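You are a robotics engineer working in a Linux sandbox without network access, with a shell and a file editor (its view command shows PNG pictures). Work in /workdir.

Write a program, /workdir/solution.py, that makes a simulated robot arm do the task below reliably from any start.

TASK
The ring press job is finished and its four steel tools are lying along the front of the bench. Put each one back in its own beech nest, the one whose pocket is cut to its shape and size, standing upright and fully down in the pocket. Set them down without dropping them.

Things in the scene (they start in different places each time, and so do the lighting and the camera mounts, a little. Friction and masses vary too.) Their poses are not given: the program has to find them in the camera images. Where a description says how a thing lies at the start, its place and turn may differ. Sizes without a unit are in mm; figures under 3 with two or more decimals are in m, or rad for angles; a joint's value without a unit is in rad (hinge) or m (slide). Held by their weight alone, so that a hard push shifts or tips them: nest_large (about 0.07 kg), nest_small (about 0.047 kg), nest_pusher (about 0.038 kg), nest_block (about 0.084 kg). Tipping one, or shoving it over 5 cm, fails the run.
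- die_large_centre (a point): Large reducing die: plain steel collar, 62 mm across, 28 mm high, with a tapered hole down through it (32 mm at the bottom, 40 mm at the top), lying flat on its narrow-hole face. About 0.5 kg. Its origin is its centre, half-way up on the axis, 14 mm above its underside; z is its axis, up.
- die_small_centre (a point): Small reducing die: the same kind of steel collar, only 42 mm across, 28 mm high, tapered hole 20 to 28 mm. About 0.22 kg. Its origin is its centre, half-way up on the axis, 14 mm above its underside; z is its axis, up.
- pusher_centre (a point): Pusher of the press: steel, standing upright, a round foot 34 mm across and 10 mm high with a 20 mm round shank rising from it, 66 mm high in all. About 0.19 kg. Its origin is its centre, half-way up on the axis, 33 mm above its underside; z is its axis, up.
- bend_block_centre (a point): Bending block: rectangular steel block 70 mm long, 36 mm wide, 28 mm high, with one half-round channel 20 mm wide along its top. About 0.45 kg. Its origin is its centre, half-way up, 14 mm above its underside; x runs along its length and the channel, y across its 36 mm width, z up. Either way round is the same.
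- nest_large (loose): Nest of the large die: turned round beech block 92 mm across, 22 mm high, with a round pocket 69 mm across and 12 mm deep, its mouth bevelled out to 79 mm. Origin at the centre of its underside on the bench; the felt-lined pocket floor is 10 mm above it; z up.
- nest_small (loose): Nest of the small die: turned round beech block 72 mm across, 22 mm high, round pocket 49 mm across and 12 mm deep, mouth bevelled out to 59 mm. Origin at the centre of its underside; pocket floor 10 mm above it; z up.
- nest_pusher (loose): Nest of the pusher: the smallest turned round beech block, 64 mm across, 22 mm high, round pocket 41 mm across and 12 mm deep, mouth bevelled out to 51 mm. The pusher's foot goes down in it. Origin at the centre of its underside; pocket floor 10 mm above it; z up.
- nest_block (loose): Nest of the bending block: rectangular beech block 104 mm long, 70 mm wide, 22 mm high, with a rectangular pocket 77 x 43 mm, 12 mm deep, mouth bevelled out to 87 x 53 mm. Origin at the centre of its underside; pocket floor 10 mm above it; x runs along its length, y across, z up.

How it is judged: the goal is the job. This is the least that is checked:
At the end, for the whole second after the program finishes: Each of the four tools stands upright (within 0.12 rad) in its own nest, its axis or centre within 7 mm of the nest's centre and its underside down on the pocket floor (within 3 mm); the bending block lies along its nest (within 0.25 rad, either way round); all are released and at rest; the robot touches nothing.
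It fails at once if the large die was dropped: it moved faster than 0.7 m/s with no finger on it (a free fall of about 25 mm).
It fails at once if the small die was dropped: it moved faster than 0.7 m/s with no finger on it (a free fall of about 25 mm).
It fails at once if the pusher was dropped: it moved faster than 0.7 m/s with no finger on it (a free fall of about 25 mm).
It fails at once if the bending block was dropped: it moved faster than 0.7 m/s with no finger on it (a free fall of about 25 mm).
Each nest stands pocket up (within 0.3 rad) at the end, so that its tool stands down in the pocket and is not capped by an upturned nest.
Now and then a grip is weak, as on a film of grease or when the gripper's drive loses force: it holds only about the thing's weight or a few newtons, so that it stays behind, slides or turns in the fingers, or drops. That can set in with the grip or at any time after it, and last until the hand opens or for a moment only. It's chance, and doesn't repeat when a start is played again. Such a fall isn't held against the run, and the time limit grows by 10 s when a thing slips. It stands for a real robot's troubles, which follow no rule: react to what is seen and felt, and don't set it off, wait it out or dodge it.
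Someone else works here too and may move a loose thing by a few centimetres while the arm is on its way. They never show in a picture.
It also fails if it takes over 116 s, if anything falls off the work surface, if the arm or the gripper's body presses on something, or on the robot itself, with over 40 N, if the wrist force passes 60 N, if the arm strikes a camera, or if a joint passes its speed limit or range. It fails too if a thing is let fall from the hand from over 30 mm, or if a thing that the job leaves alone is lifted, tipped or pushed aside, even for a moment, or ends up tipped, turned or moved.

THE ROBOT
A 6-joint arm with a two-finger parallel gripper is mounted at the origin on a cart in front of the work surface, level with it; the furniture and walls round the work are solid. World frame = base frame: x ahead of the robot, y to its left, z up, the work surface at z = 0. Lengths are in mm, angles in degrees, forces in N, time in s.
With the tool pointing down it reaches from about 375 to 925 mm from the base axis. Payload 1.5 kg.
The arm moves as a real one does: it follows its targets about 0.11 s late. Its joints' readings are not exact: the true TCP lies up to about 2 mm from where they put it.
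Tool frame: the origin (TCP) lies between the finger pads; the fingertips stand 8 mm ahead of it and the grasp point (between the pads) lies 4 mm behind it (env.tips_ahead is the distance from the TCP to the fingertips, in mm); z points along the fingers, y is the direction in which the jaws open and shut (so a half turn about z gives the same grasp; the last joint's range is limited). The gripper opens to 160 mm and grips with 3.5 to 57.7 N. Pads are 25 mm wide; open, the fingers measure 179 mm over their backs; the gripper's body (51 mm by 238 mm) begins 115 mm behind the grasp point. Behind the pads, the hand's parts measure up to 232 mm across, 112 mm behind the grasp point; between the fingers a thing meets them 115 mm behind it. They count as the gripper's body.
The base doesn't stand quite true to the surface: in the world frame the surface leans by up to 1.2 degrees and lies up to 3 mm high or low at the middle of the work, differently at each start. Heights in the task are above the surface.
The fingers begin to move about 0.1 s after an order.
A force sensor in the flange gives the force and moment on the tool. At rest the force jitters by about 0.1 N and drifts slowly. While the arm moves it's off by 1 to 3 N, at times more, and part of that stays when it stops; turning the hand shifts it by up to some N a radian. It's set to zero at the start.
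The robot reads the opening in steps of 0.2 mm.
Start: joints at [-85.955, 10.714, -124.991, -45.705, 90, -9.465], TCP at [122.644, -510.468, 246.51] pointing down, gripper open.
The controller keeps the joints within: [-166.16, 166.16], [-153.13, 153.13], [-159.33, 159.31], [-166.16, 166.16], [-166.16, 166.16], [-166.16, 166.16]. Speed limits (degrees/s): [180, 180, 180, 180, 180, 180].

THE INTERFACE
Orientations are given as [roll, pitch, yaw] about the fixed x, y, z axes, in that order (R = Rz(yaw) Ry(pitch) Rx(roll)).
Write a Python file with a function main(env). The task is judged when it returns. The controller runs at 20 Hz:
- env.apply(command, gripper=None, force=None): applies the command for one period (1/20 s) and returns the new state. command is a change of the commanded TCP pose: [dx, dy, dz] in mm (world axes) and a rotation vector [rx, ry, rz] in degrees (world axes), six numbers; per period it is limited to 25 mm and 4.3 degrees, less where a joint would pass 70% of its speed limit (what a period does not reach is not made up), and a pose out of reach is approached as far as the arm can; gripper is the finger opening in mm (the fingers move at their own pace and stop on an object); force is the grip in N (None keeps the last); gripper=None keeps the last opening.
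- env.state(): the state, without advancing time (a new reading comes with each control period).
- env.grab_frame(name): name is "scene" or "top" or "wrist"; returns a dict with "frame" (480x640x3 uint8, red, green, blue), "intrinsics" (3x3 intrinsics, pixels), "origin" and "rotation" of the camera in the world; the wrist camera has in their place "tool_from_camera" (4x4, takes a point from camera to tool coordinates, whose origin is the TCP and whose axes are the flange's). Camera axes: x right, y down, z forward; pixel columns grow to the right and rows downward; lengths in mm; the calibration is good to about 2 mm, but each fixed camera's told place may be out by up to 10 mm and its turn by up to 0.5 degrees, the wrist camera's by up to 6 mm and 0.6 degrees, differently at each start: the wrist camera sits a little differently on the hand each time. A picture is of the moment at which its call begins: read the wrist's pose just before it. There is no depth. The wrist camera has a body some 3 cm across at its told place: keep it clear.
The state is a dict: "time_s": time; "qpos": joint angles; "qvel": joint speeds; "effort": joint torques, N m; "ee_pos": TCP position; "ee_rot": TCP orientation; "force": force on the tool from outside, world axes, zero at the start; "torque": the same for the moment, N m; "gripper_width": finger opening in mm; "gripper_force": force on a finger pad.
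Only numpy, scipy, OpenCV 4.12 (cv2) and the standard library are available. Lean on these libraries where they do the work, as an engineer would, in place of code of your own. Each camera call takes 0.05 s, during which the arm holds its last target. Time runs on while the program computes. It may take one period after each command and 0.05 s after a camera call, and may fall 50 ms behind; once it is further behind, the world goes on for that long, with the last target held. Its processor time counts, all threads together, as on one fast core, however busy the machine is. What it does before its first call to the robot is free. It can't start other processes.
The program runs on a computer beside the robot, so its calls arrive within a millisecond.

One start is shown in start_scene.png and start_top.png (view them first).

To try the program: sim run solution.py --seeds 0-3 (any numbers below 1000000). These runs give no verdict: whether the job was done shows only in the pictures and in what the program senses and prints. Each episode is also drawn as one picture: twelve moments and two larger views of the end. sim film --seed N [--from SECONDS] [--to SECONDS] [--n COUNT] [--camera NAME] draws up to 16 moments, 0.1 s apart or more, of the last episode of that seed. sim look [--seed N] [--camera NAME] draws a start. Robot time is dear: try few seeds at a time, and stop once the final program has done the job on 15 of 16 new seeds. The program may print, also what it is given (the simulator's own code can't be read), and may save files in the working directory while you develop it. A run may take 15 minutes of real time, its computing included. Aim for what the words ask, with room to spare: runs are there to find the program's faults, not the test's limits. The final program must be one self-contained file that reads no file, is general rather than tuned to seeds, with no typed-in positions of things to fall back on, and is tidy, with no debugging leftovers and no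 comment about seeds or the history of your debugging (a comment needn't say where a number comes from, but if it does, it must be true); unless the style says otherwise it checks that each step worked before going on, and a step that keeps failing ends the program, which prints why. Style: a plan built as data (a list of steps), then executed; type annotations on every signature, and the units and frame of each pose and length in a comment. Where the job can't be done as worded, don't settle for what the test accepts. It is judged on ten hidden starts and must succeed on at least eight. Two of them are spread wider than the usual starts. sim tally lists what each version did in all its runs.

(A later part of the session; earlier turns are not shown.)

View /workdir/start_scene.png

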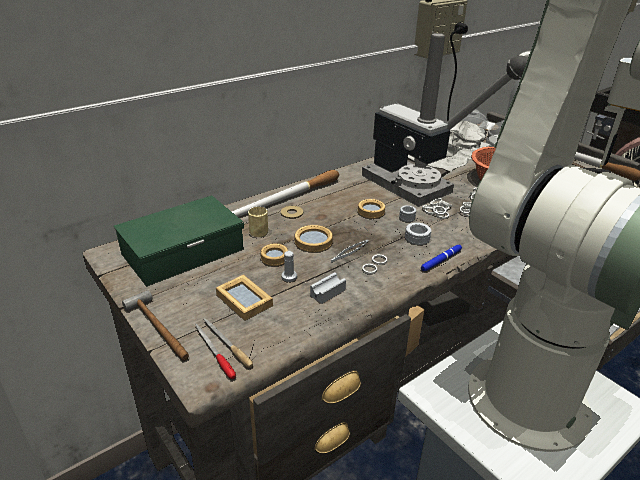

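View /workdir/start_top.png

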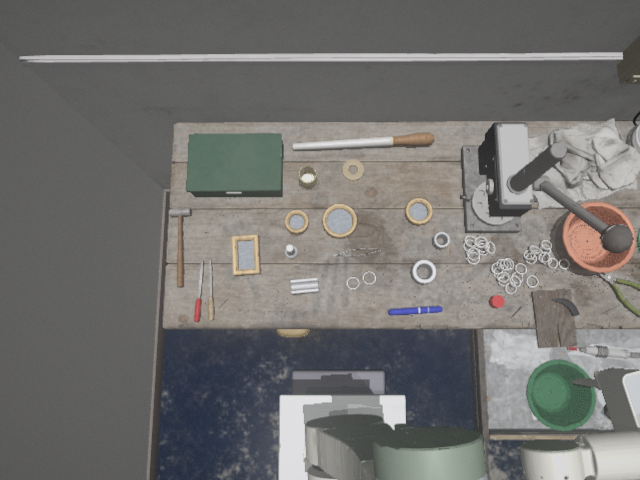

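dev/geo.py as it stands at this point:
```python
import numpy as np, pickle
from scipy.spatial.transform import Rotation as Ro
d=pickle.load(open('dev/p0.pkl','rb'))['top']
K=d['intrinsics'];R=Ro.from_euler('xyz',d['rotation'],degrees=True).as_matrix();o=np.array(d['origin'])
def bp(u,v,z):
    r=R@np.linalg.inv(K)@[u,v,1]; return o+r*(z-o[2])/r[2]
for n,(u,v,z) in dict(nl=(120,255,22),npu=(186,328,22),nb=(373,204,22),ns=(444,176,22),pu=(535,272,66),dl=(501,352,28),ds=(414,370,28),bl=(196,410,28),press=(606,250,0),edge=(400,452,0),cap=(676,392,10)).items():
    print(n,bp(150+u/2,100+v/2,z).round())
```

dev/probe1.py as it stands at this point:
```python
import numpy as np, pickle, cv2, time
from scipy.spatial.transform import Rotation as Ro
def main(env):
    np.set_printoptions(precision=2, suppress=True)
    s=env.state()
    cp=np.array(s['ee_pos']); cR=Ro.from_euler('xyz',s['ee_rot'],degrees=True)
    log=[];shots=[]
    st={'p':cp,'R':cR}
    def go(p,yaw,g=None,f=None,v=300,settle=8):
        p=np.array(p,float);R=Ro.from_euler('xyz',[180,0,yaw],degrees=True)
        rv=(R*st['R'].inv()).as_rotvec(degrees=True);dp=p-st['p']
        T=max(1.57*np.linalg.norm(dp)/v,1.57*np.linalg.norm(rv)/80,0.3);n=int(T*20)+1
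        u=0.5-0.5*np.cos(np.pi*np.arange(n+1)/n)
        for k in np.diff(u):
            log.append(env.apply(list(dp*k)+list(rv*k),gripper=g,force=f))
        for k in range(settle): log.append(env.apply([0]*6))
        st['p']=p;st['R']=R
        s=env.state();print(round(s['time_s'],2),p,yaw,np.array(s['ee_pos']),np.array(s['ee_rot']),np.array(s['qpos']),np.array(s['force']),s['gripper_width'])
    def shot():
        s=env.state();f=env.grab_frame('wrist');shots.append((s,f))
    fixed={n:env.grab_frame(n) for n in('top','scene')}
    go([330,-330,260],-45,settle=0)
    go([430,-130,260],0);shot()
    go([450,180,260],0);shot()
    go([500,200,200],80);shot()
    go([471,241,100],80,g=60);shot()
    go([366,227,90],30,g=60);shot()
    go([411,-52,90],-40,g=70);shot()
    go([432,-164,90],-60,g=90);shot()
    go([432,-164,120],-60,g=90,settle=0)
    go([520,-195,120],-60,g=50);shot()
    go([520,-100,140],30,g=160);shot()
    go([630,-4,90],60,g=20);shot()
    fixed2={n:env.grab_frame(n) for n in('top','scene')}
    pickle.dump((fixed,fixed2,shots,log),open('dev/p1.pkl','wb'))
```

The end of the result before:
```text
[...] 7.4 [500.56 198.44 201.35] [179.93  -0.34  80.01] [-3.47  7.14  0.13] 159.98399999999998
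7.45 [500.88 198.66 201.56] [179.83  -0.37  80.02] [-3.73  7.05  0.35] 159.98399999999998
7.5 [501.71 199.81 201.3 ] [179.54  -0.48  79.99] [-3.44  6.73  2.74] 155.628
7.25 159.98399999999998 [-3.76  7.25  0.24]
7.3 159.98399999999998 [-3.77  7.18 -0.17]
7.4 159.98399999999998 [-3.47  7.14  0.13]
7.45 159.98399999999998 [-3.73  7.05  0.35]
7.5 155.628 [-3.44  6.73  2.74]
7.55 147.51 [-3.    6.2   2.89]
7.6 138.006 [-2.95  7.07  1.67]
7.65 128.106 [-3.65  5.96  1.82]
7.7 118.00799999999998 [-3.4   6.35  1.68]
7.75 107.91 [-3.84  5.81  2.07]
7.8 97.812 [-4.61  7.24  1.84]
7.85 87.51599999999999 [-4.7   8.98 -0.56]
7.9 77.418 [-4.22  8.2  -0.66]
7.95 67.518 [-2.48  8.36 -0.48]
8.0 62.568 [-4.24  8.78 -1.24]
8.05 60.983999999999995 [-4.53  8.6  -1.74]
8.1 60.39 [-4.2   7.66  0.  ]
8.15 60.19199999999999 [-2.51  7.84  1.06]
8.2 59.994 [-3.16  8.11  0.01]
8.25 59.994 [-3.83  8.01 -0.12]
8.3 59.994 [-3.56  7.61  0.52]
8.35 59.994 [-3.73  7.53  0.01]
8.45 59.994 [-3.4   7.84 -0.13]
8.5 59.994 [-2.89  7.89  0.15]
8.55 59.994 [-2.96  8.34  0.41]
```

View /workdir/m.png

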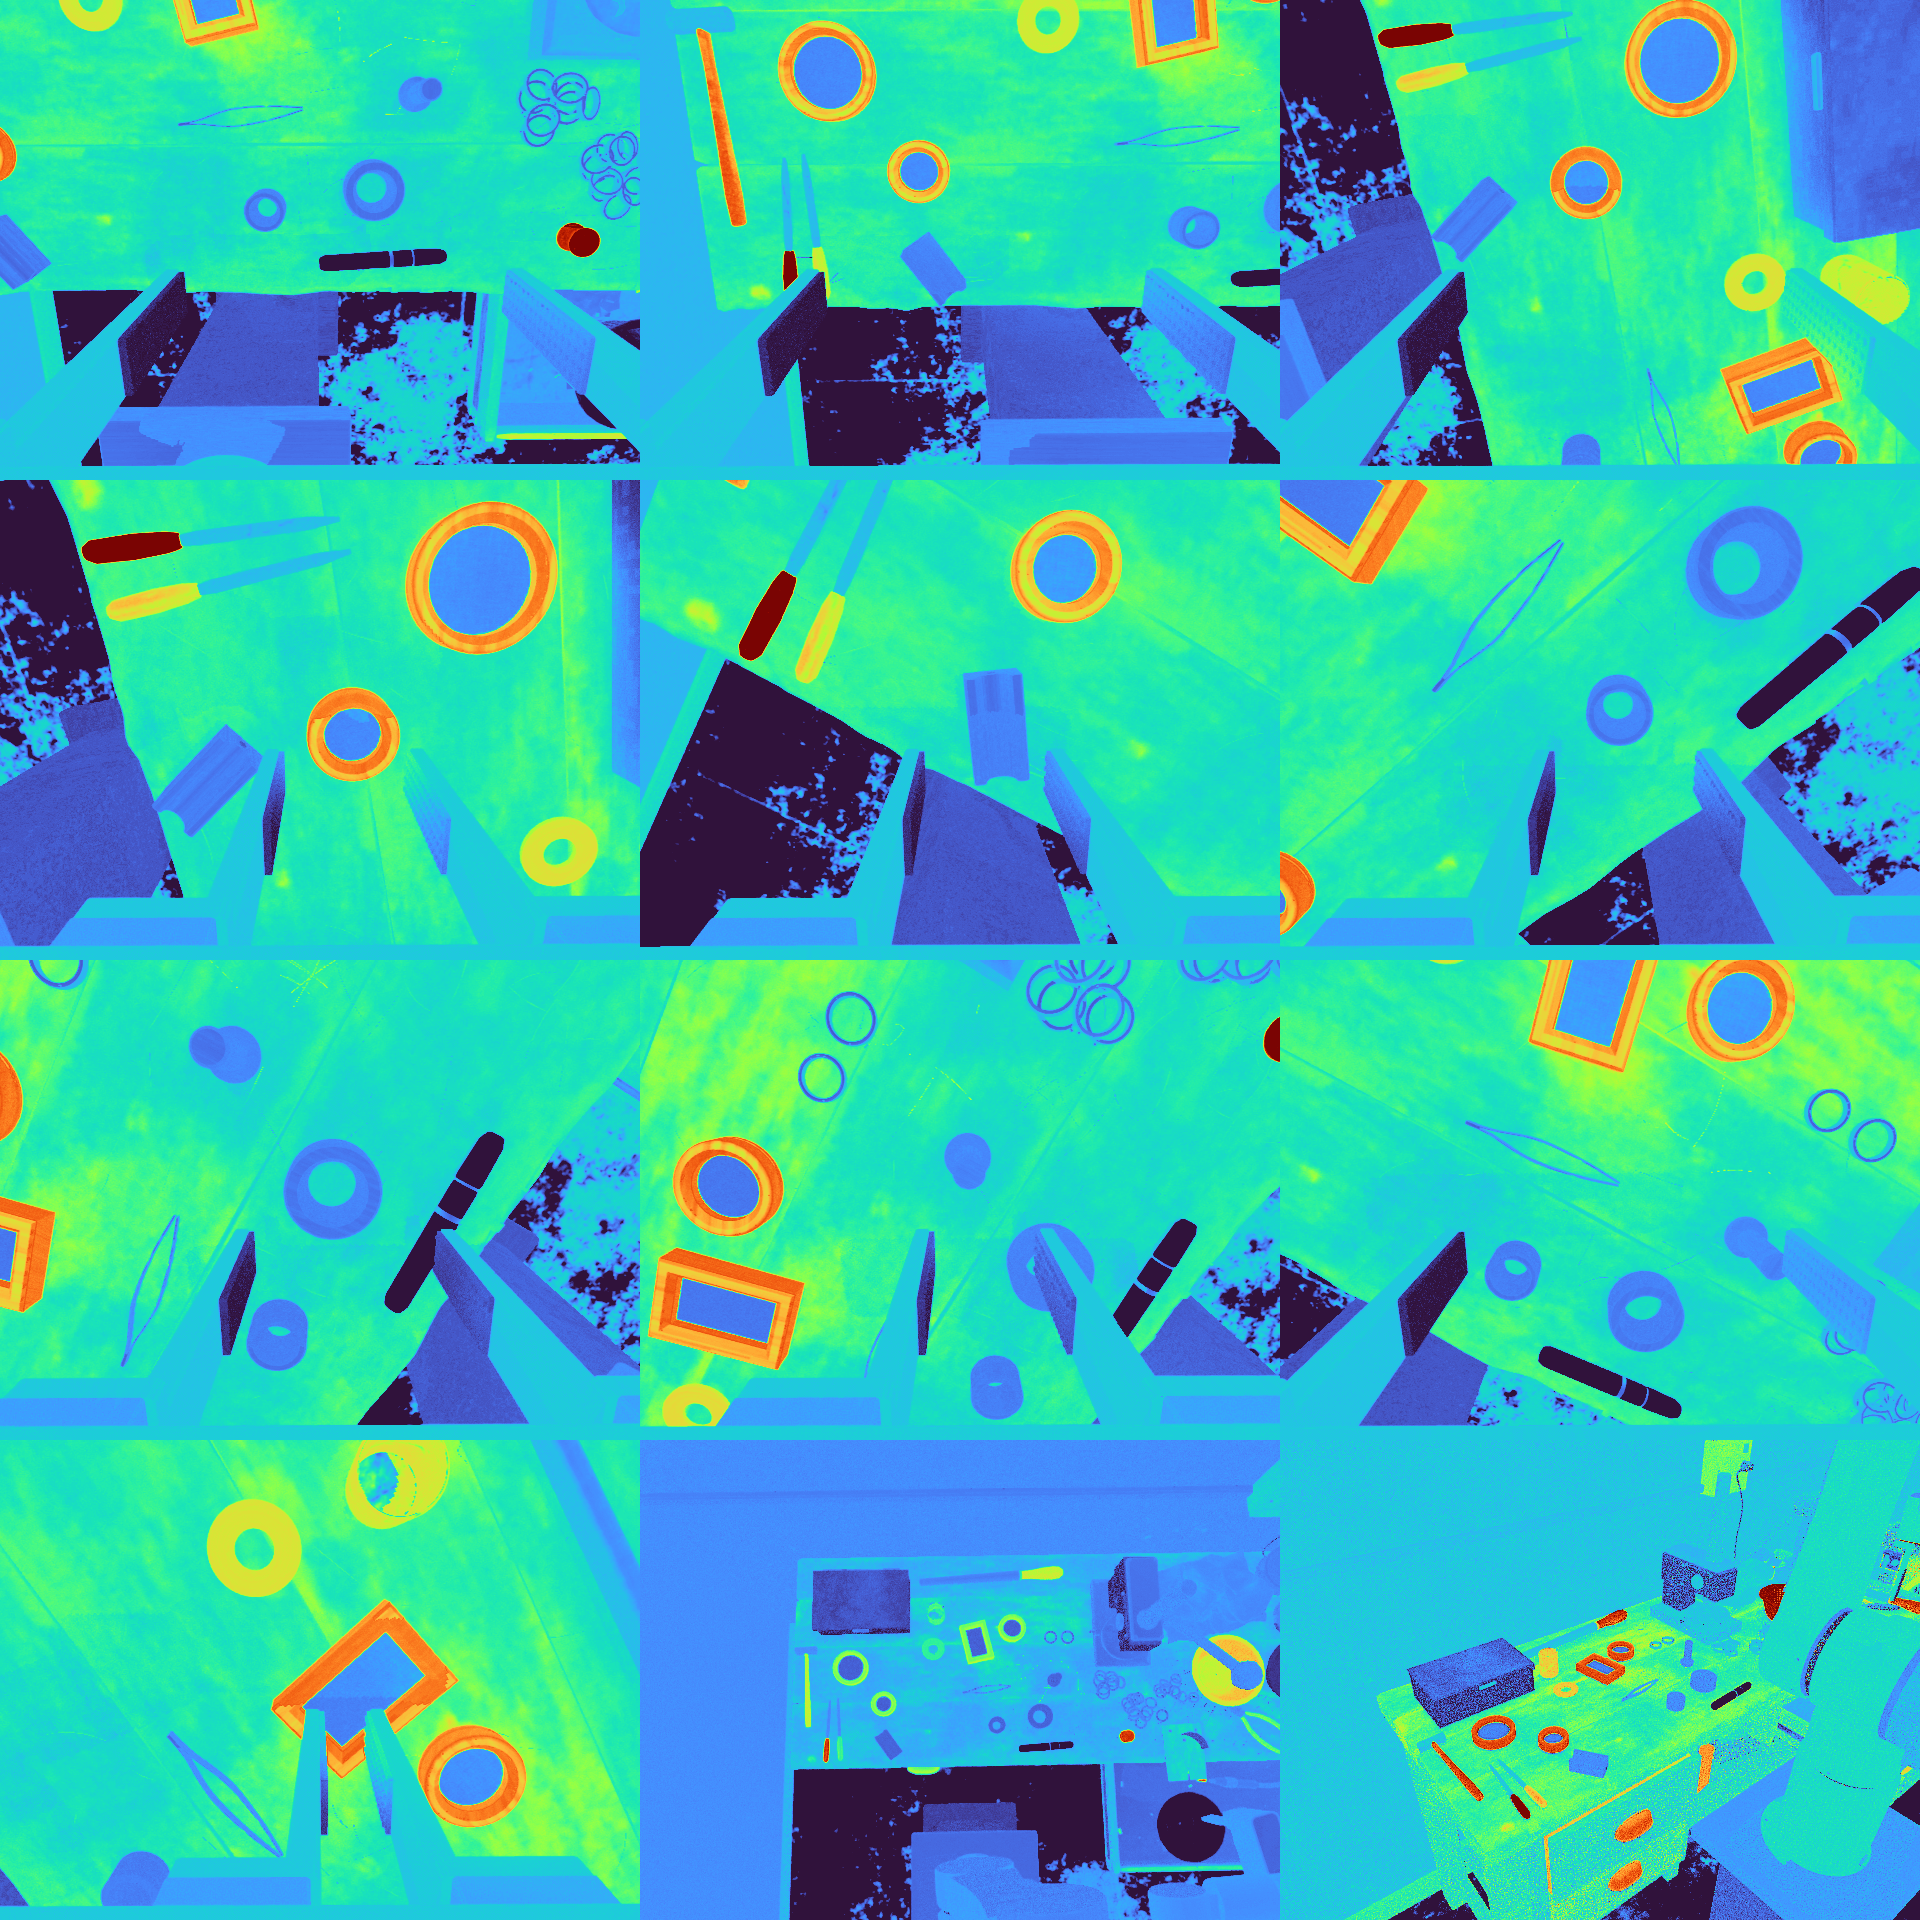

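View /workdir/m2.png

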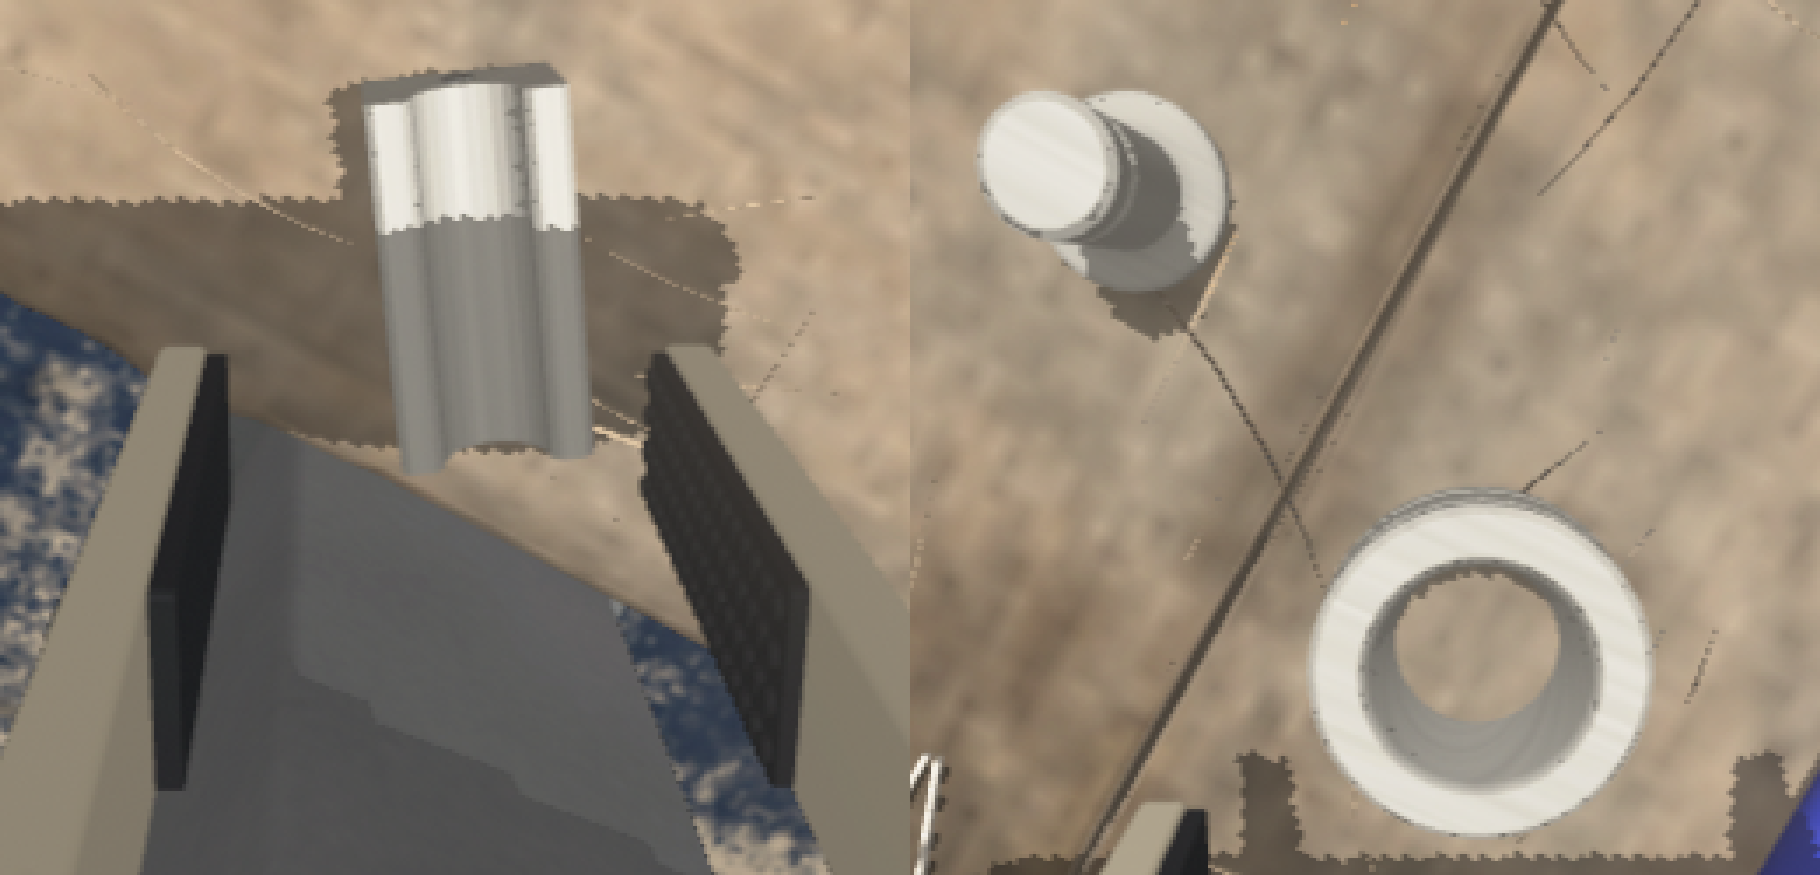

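```bash
cd /workdir; mkdir -p dev/top; time (for s in $(seq 0 39); do p=$(sim look --seed $s --camera top | sed 's/picture: //'); mv $p dev/top/$s.png; done); python3 -c "
import cv2,numpy as np
c=[]
for i in range(7,27):
    im=cv2.imread(f'dev/top/{i}.png')[105:345,160:560].copy();cv2.putText(im,str(i),(2,14),0,0.5,(0,255,255));c.append(im)
cv2.imwrite('m.png',np.vstack([np.hstack(c[i:i+4]) for i in range(0,20,4)]))
import pickle
f,f2,sh,log=pickle.load(open('dev/p1.pkl','rb'))
a=cv2.resize(f['top']['frame'][100:280,420:640,::-1],None,fx=4,fy=4,interpolation=cv2.INTER_CUBIC)
b=cv2.resize(f['scene']['frame'][50:230,340:560,::-1],None,fx=4,fy=4,interpolation=cv2.INTER_CUBIC)
cv2.imwrite('m2.png',np.hstack([a,b]))
"
```

View /workdir/m.png

View /workdir/m2.png

```text

real	1m14.301s
user	0m1.117s
sys	0m0.288s
```

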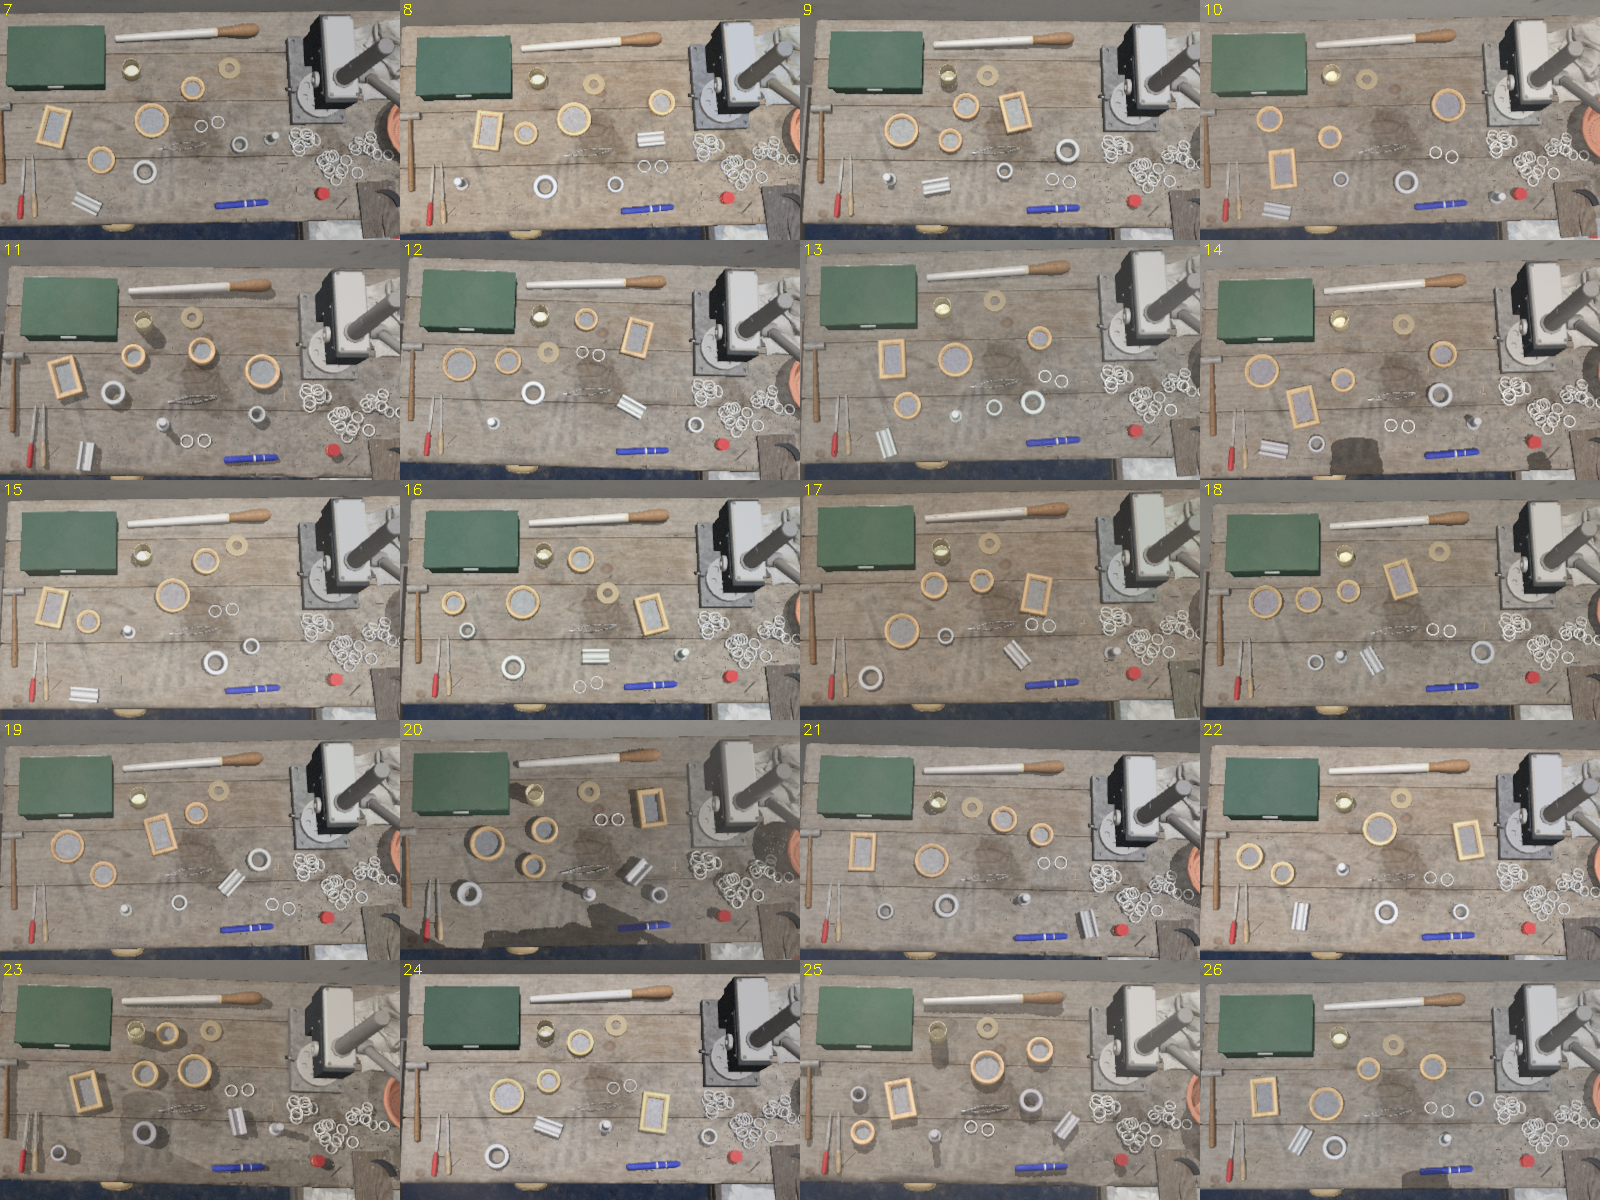

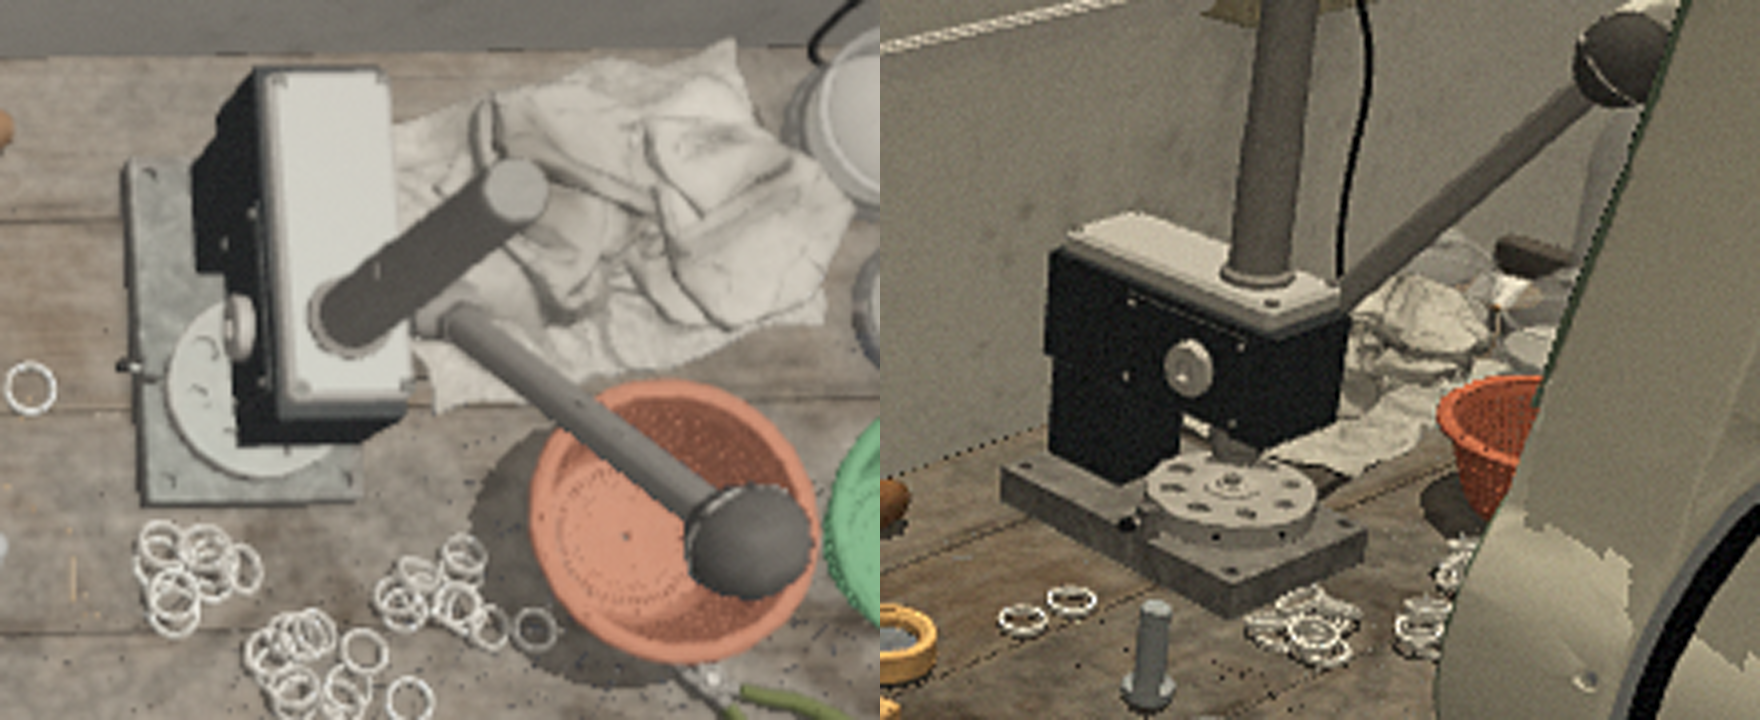

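```bash
cd /workdir; cat > dev/geo.py <<'E'
import numpy as np, pickle, cv2
from scipy.spatial.transform import Rotation as Ro
f=pickle.load(open('dev/p1.pkl','rb'))[0]
def ray(n,u,v):
    d=f[n];R=Ro.from_euler('xyz',d['rotation'],degrees=True).as_matrix()
    r=R@np.linalg.inv(d['intrinsics'])@[u,v,1];return np.array(d['origin']),r/np.linalg.norm(r)
def tri(a,b):
    rs=[ray('top',420+a[0]/4,100+a[1]/4),ray('scene',340+(b[0]-880)/4,50+b[1]/4)]
    A=sum(np.eye(3)-np.outer(r,r) for o,r in rs);B=sum((np.eye(3)-np.outer(r,r))@o for o,r in rs)
    return np.linalg.solve(A,B).round()
print('head fl',tri((290,398),(1272,318)),'head bl',tri((270,72),(1068,232)),'base fl',tri((148,500),(1228,580)),'ball',tri((748,540),(1620,58)),'knob',tri((232,328),(1185,370)))
for s in range(0,40):
    im=cv2.imread(f'dev/top/{s}.png')[...,::-1].astype(np.float32)+4
    w=cv2.GaussianBlur(np.log(im[...,0]/im[...,2]),(0,0),1)[190:310,200:450]
    m=np.median(w);print(s,round(m,2),(np.percentile(w,[0.8,2,10,25,75,90,98,99.5])-m).round(2))
for st,fr in pickle.load(open('dev/p1.pkl','rb'))[2]:
    im=fr['frame'].astype(np.float32)+4
    w=cv2.GaussianBlur(np.log(im[...,0]/im[...,2]),(0,0),1)[:260]
    m=np.median(w);print('w',round(m,2),(np.percentile(w,[0.8,2,10,25,75,90,98,99.5])-m).round(2))
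E
python3 dev/geo.py;  python3 -c "
import cv2,numpy as np
c=[]
for i in [10,11,14,17,20,23,25,26,8]:
    im=cv2.imread(f'dev/top/{i}.png')[105:345,160:560].astype(np.float32)+4
    w=np.log(im[...,2]/im[...,0]);w-=np.median(w[80:200,40:290])
    c.append(cv2.resize(cv2.applyColorMap(np.clip((w+0.25)*400,0,255).astype(np.uint8),cv2.COLORMAP_TURBO),None,fx=1.6,fy=1.6))
cv2.imwrite('m.png',np.vstack([np.hstack(c[i:i+3]) for i in range(0,9,3)]))"
```

View /workdir/m.png

```text
head fl [ 592. -353.  200.] head bl [ 785. -355.  200.] base fl [ 563. -313.   34.] ball [ 484. -514.  363.] knob [ 646. -339.  149.]
0 0.13 [-0.19 -0.16 -0.08 -0.02  0.03  0.07  0.22  0.24]
1 0.17 [-0.67 -0.15 -0.06 -0.02  0.03  0.06  0.23  0.25]
2 0.14 [-0.49 -0.19 -0.06 -0.02  0.03  0.08  0.22  0.24]
3 0.11 [-0.21 -0.17 -0.05 -0.02  0.03  0.06  0.2   0.22]
4 0.13 [-0.25 -0.24 -0.12 -0.02  0.03  0.07  0.19  0.23]
5 0.15 [-0.29 -0.26 -0.09 -0.02  0.03  0.07  0.16  0.19]
6 0.11 [-0.14 -0.12 -0.04 -0.02  0.02  0.05  0.17  0.21]
7 0.12 [-0.3  -0.17 -0.06 -0.02  0.03  0.07  0.24  0.27]
8 0.18 [-0.33 -0.29 -0.13 -0.02  0.03  0.07  0.15  0.18]
9 0.13 [-0.22 -0.17 -0.08 -0.02  0.03  0.07  0.23  0.26]
10 0.15 [-0.2  -0.17 -0.07 -0.02  0.03  0.07  0.22  0.24]
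11 0.13 [-0.2  -0.17 -0.09 -0.02  0.03  0.08  0.24  0.26]
12 0.11 [-0.19 -0.14 -0.04 -0.02  0.03  0.07  0.22  0.25]
13 0.11 [-0.6  -0.16 -0.06 -0.02  0.03  0.07  0.24  0.25]
14 0.15 [-0.21 -0.19 -0.09 -0.02  0.03  0.08  0.22  0.23]
15 0.13 [-0.16 -0.12 -0.04 -0.02  0.03  0.06  0.17  0.19]
16 0.13 [-0.24 -0.21 -0.07 -0.02  0.03  0.07  0.22  0.25]
17 0.19 [-0.36 -0.15 -0.06 -0.02  0.03  0.07  0.23  0.24]
18 0.15 [-0.22 -0.17 -0.09 -0.02  0.03  0.07  0.23  0.24]
19 0.13 [-0.19 -0.16 -0.08 -0.02  0.03  0.07  0.23  0.25]
20 0.13 [-0.2  -0.17 -0.07 -0.02  0.03  0.06  0.25  0.27]
21 0.11 [-0.16 -0.14 -0.06 -0.02  0.03  0.08  0.22  0.24]
22 0.15 [-0.27 -0.26 -0.11 -0.02  0.03  0.08  0.15  0.18]
23 0.17 [-0.22 -0.14 -0.05 -0.02  0.03  0.06  0.24  0.26]
24 0.12 [-0.22 -0.15 -0.04 -0.02  0.03  0.06  0.17  0.21]
25 0.13 [-0.12 -0.12 -0.05 -0.02  0.02  0.06  0.19  0.22]
26 0.1 [-0.17 -0.16 -0.08 -0.02  0.03  0.08  0.24  0.25]
27 0.13 [-0.22 -0.17 -0.06 -0.02  0.03  0.07  0.24  0.26]
28 0.09 [-0.19 -0.16 -0.06 -0.02  0.03  0.06  0.23  0.25]
29 0.16 [-0.22 -0.19 -0.13 -0.02  0.03  0.08  0.22  0.24]
30 0.11 [-0.17 -0.16 -0.06 -0.02  0.03  0.07  0.26  0.28]
31 0.13 [-0.22 -0.16 -0.07 -0.02  0.03  0.07  0.21  0.24]
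32 0.09 [-0.2  -0.18 -0.06 -0.02  0.03  0.08  0.2   0.23]
33 0.09 [-0.19 -0.17 -0.08 -0.02  0.03  0.08  0.24  0.26]
34 0.16 [-0.53 -0.13 -0.06 -0.02  0.02  0.05  0.16  0.19]
35 0.14 [-0.17 -0.13 -0.06 -0.02  0.03  0.06  0.2   0.21]
36 0.16 [-0.26 -0.24 -0.11 -0.02  0.03  0.07  0.18  0.21]
37 0.13 [-0.22 -0.21 -0.07 -0.02  0.03  0.07  0.2   0.23]
38 0.12 [-0.21 -0.19 -0.09 -0.02  0.03  0.08  0.19  0.22]
39 0.13 [-0.54 -0.22 -0.08 -0.02  0.03  0.07  0.22  0.24]
w 0.27 [-0.22 -0.2  -0.1  -0.02  0.03  0.06  0.29  0.64]
w 0.29 [-0.2  -0.2  -0.12 -0.03  0.03  0.12  0.42  0.49]
w 0.26 [-0.76 -0.73 -0.43 -0.22  0.04  0.08  0.46  0.97]
w 0.28 [-0.78 -0.75 -0.33 -0.1   0.03  0.18  0.46  1.01]
w 0.29 [-0.77 -0.72 -0.12 -0.03  0.03  0.06  0.41  1.02]
w 0.27 [-1.2  -1.12 -0.19 -0.04  0.04  0.07  0.38  0.47]
w 0.27 [-1.1  -0.36 -0.08 -0.02  0.03  0.07  0.14  0.49]
w 0.27 [-0.21 -0.21 -0.04 -0.02  0.06  0.12  0.41  0.5 ]
w 0.3 [-0.19 -0.18 -0.07 -0.03  0.06  0.12  0.38  0.43]
w 0.3 [-0.2  -0.19 -0.06 -0.02  0.03  0.19  0.43  0.45]
```

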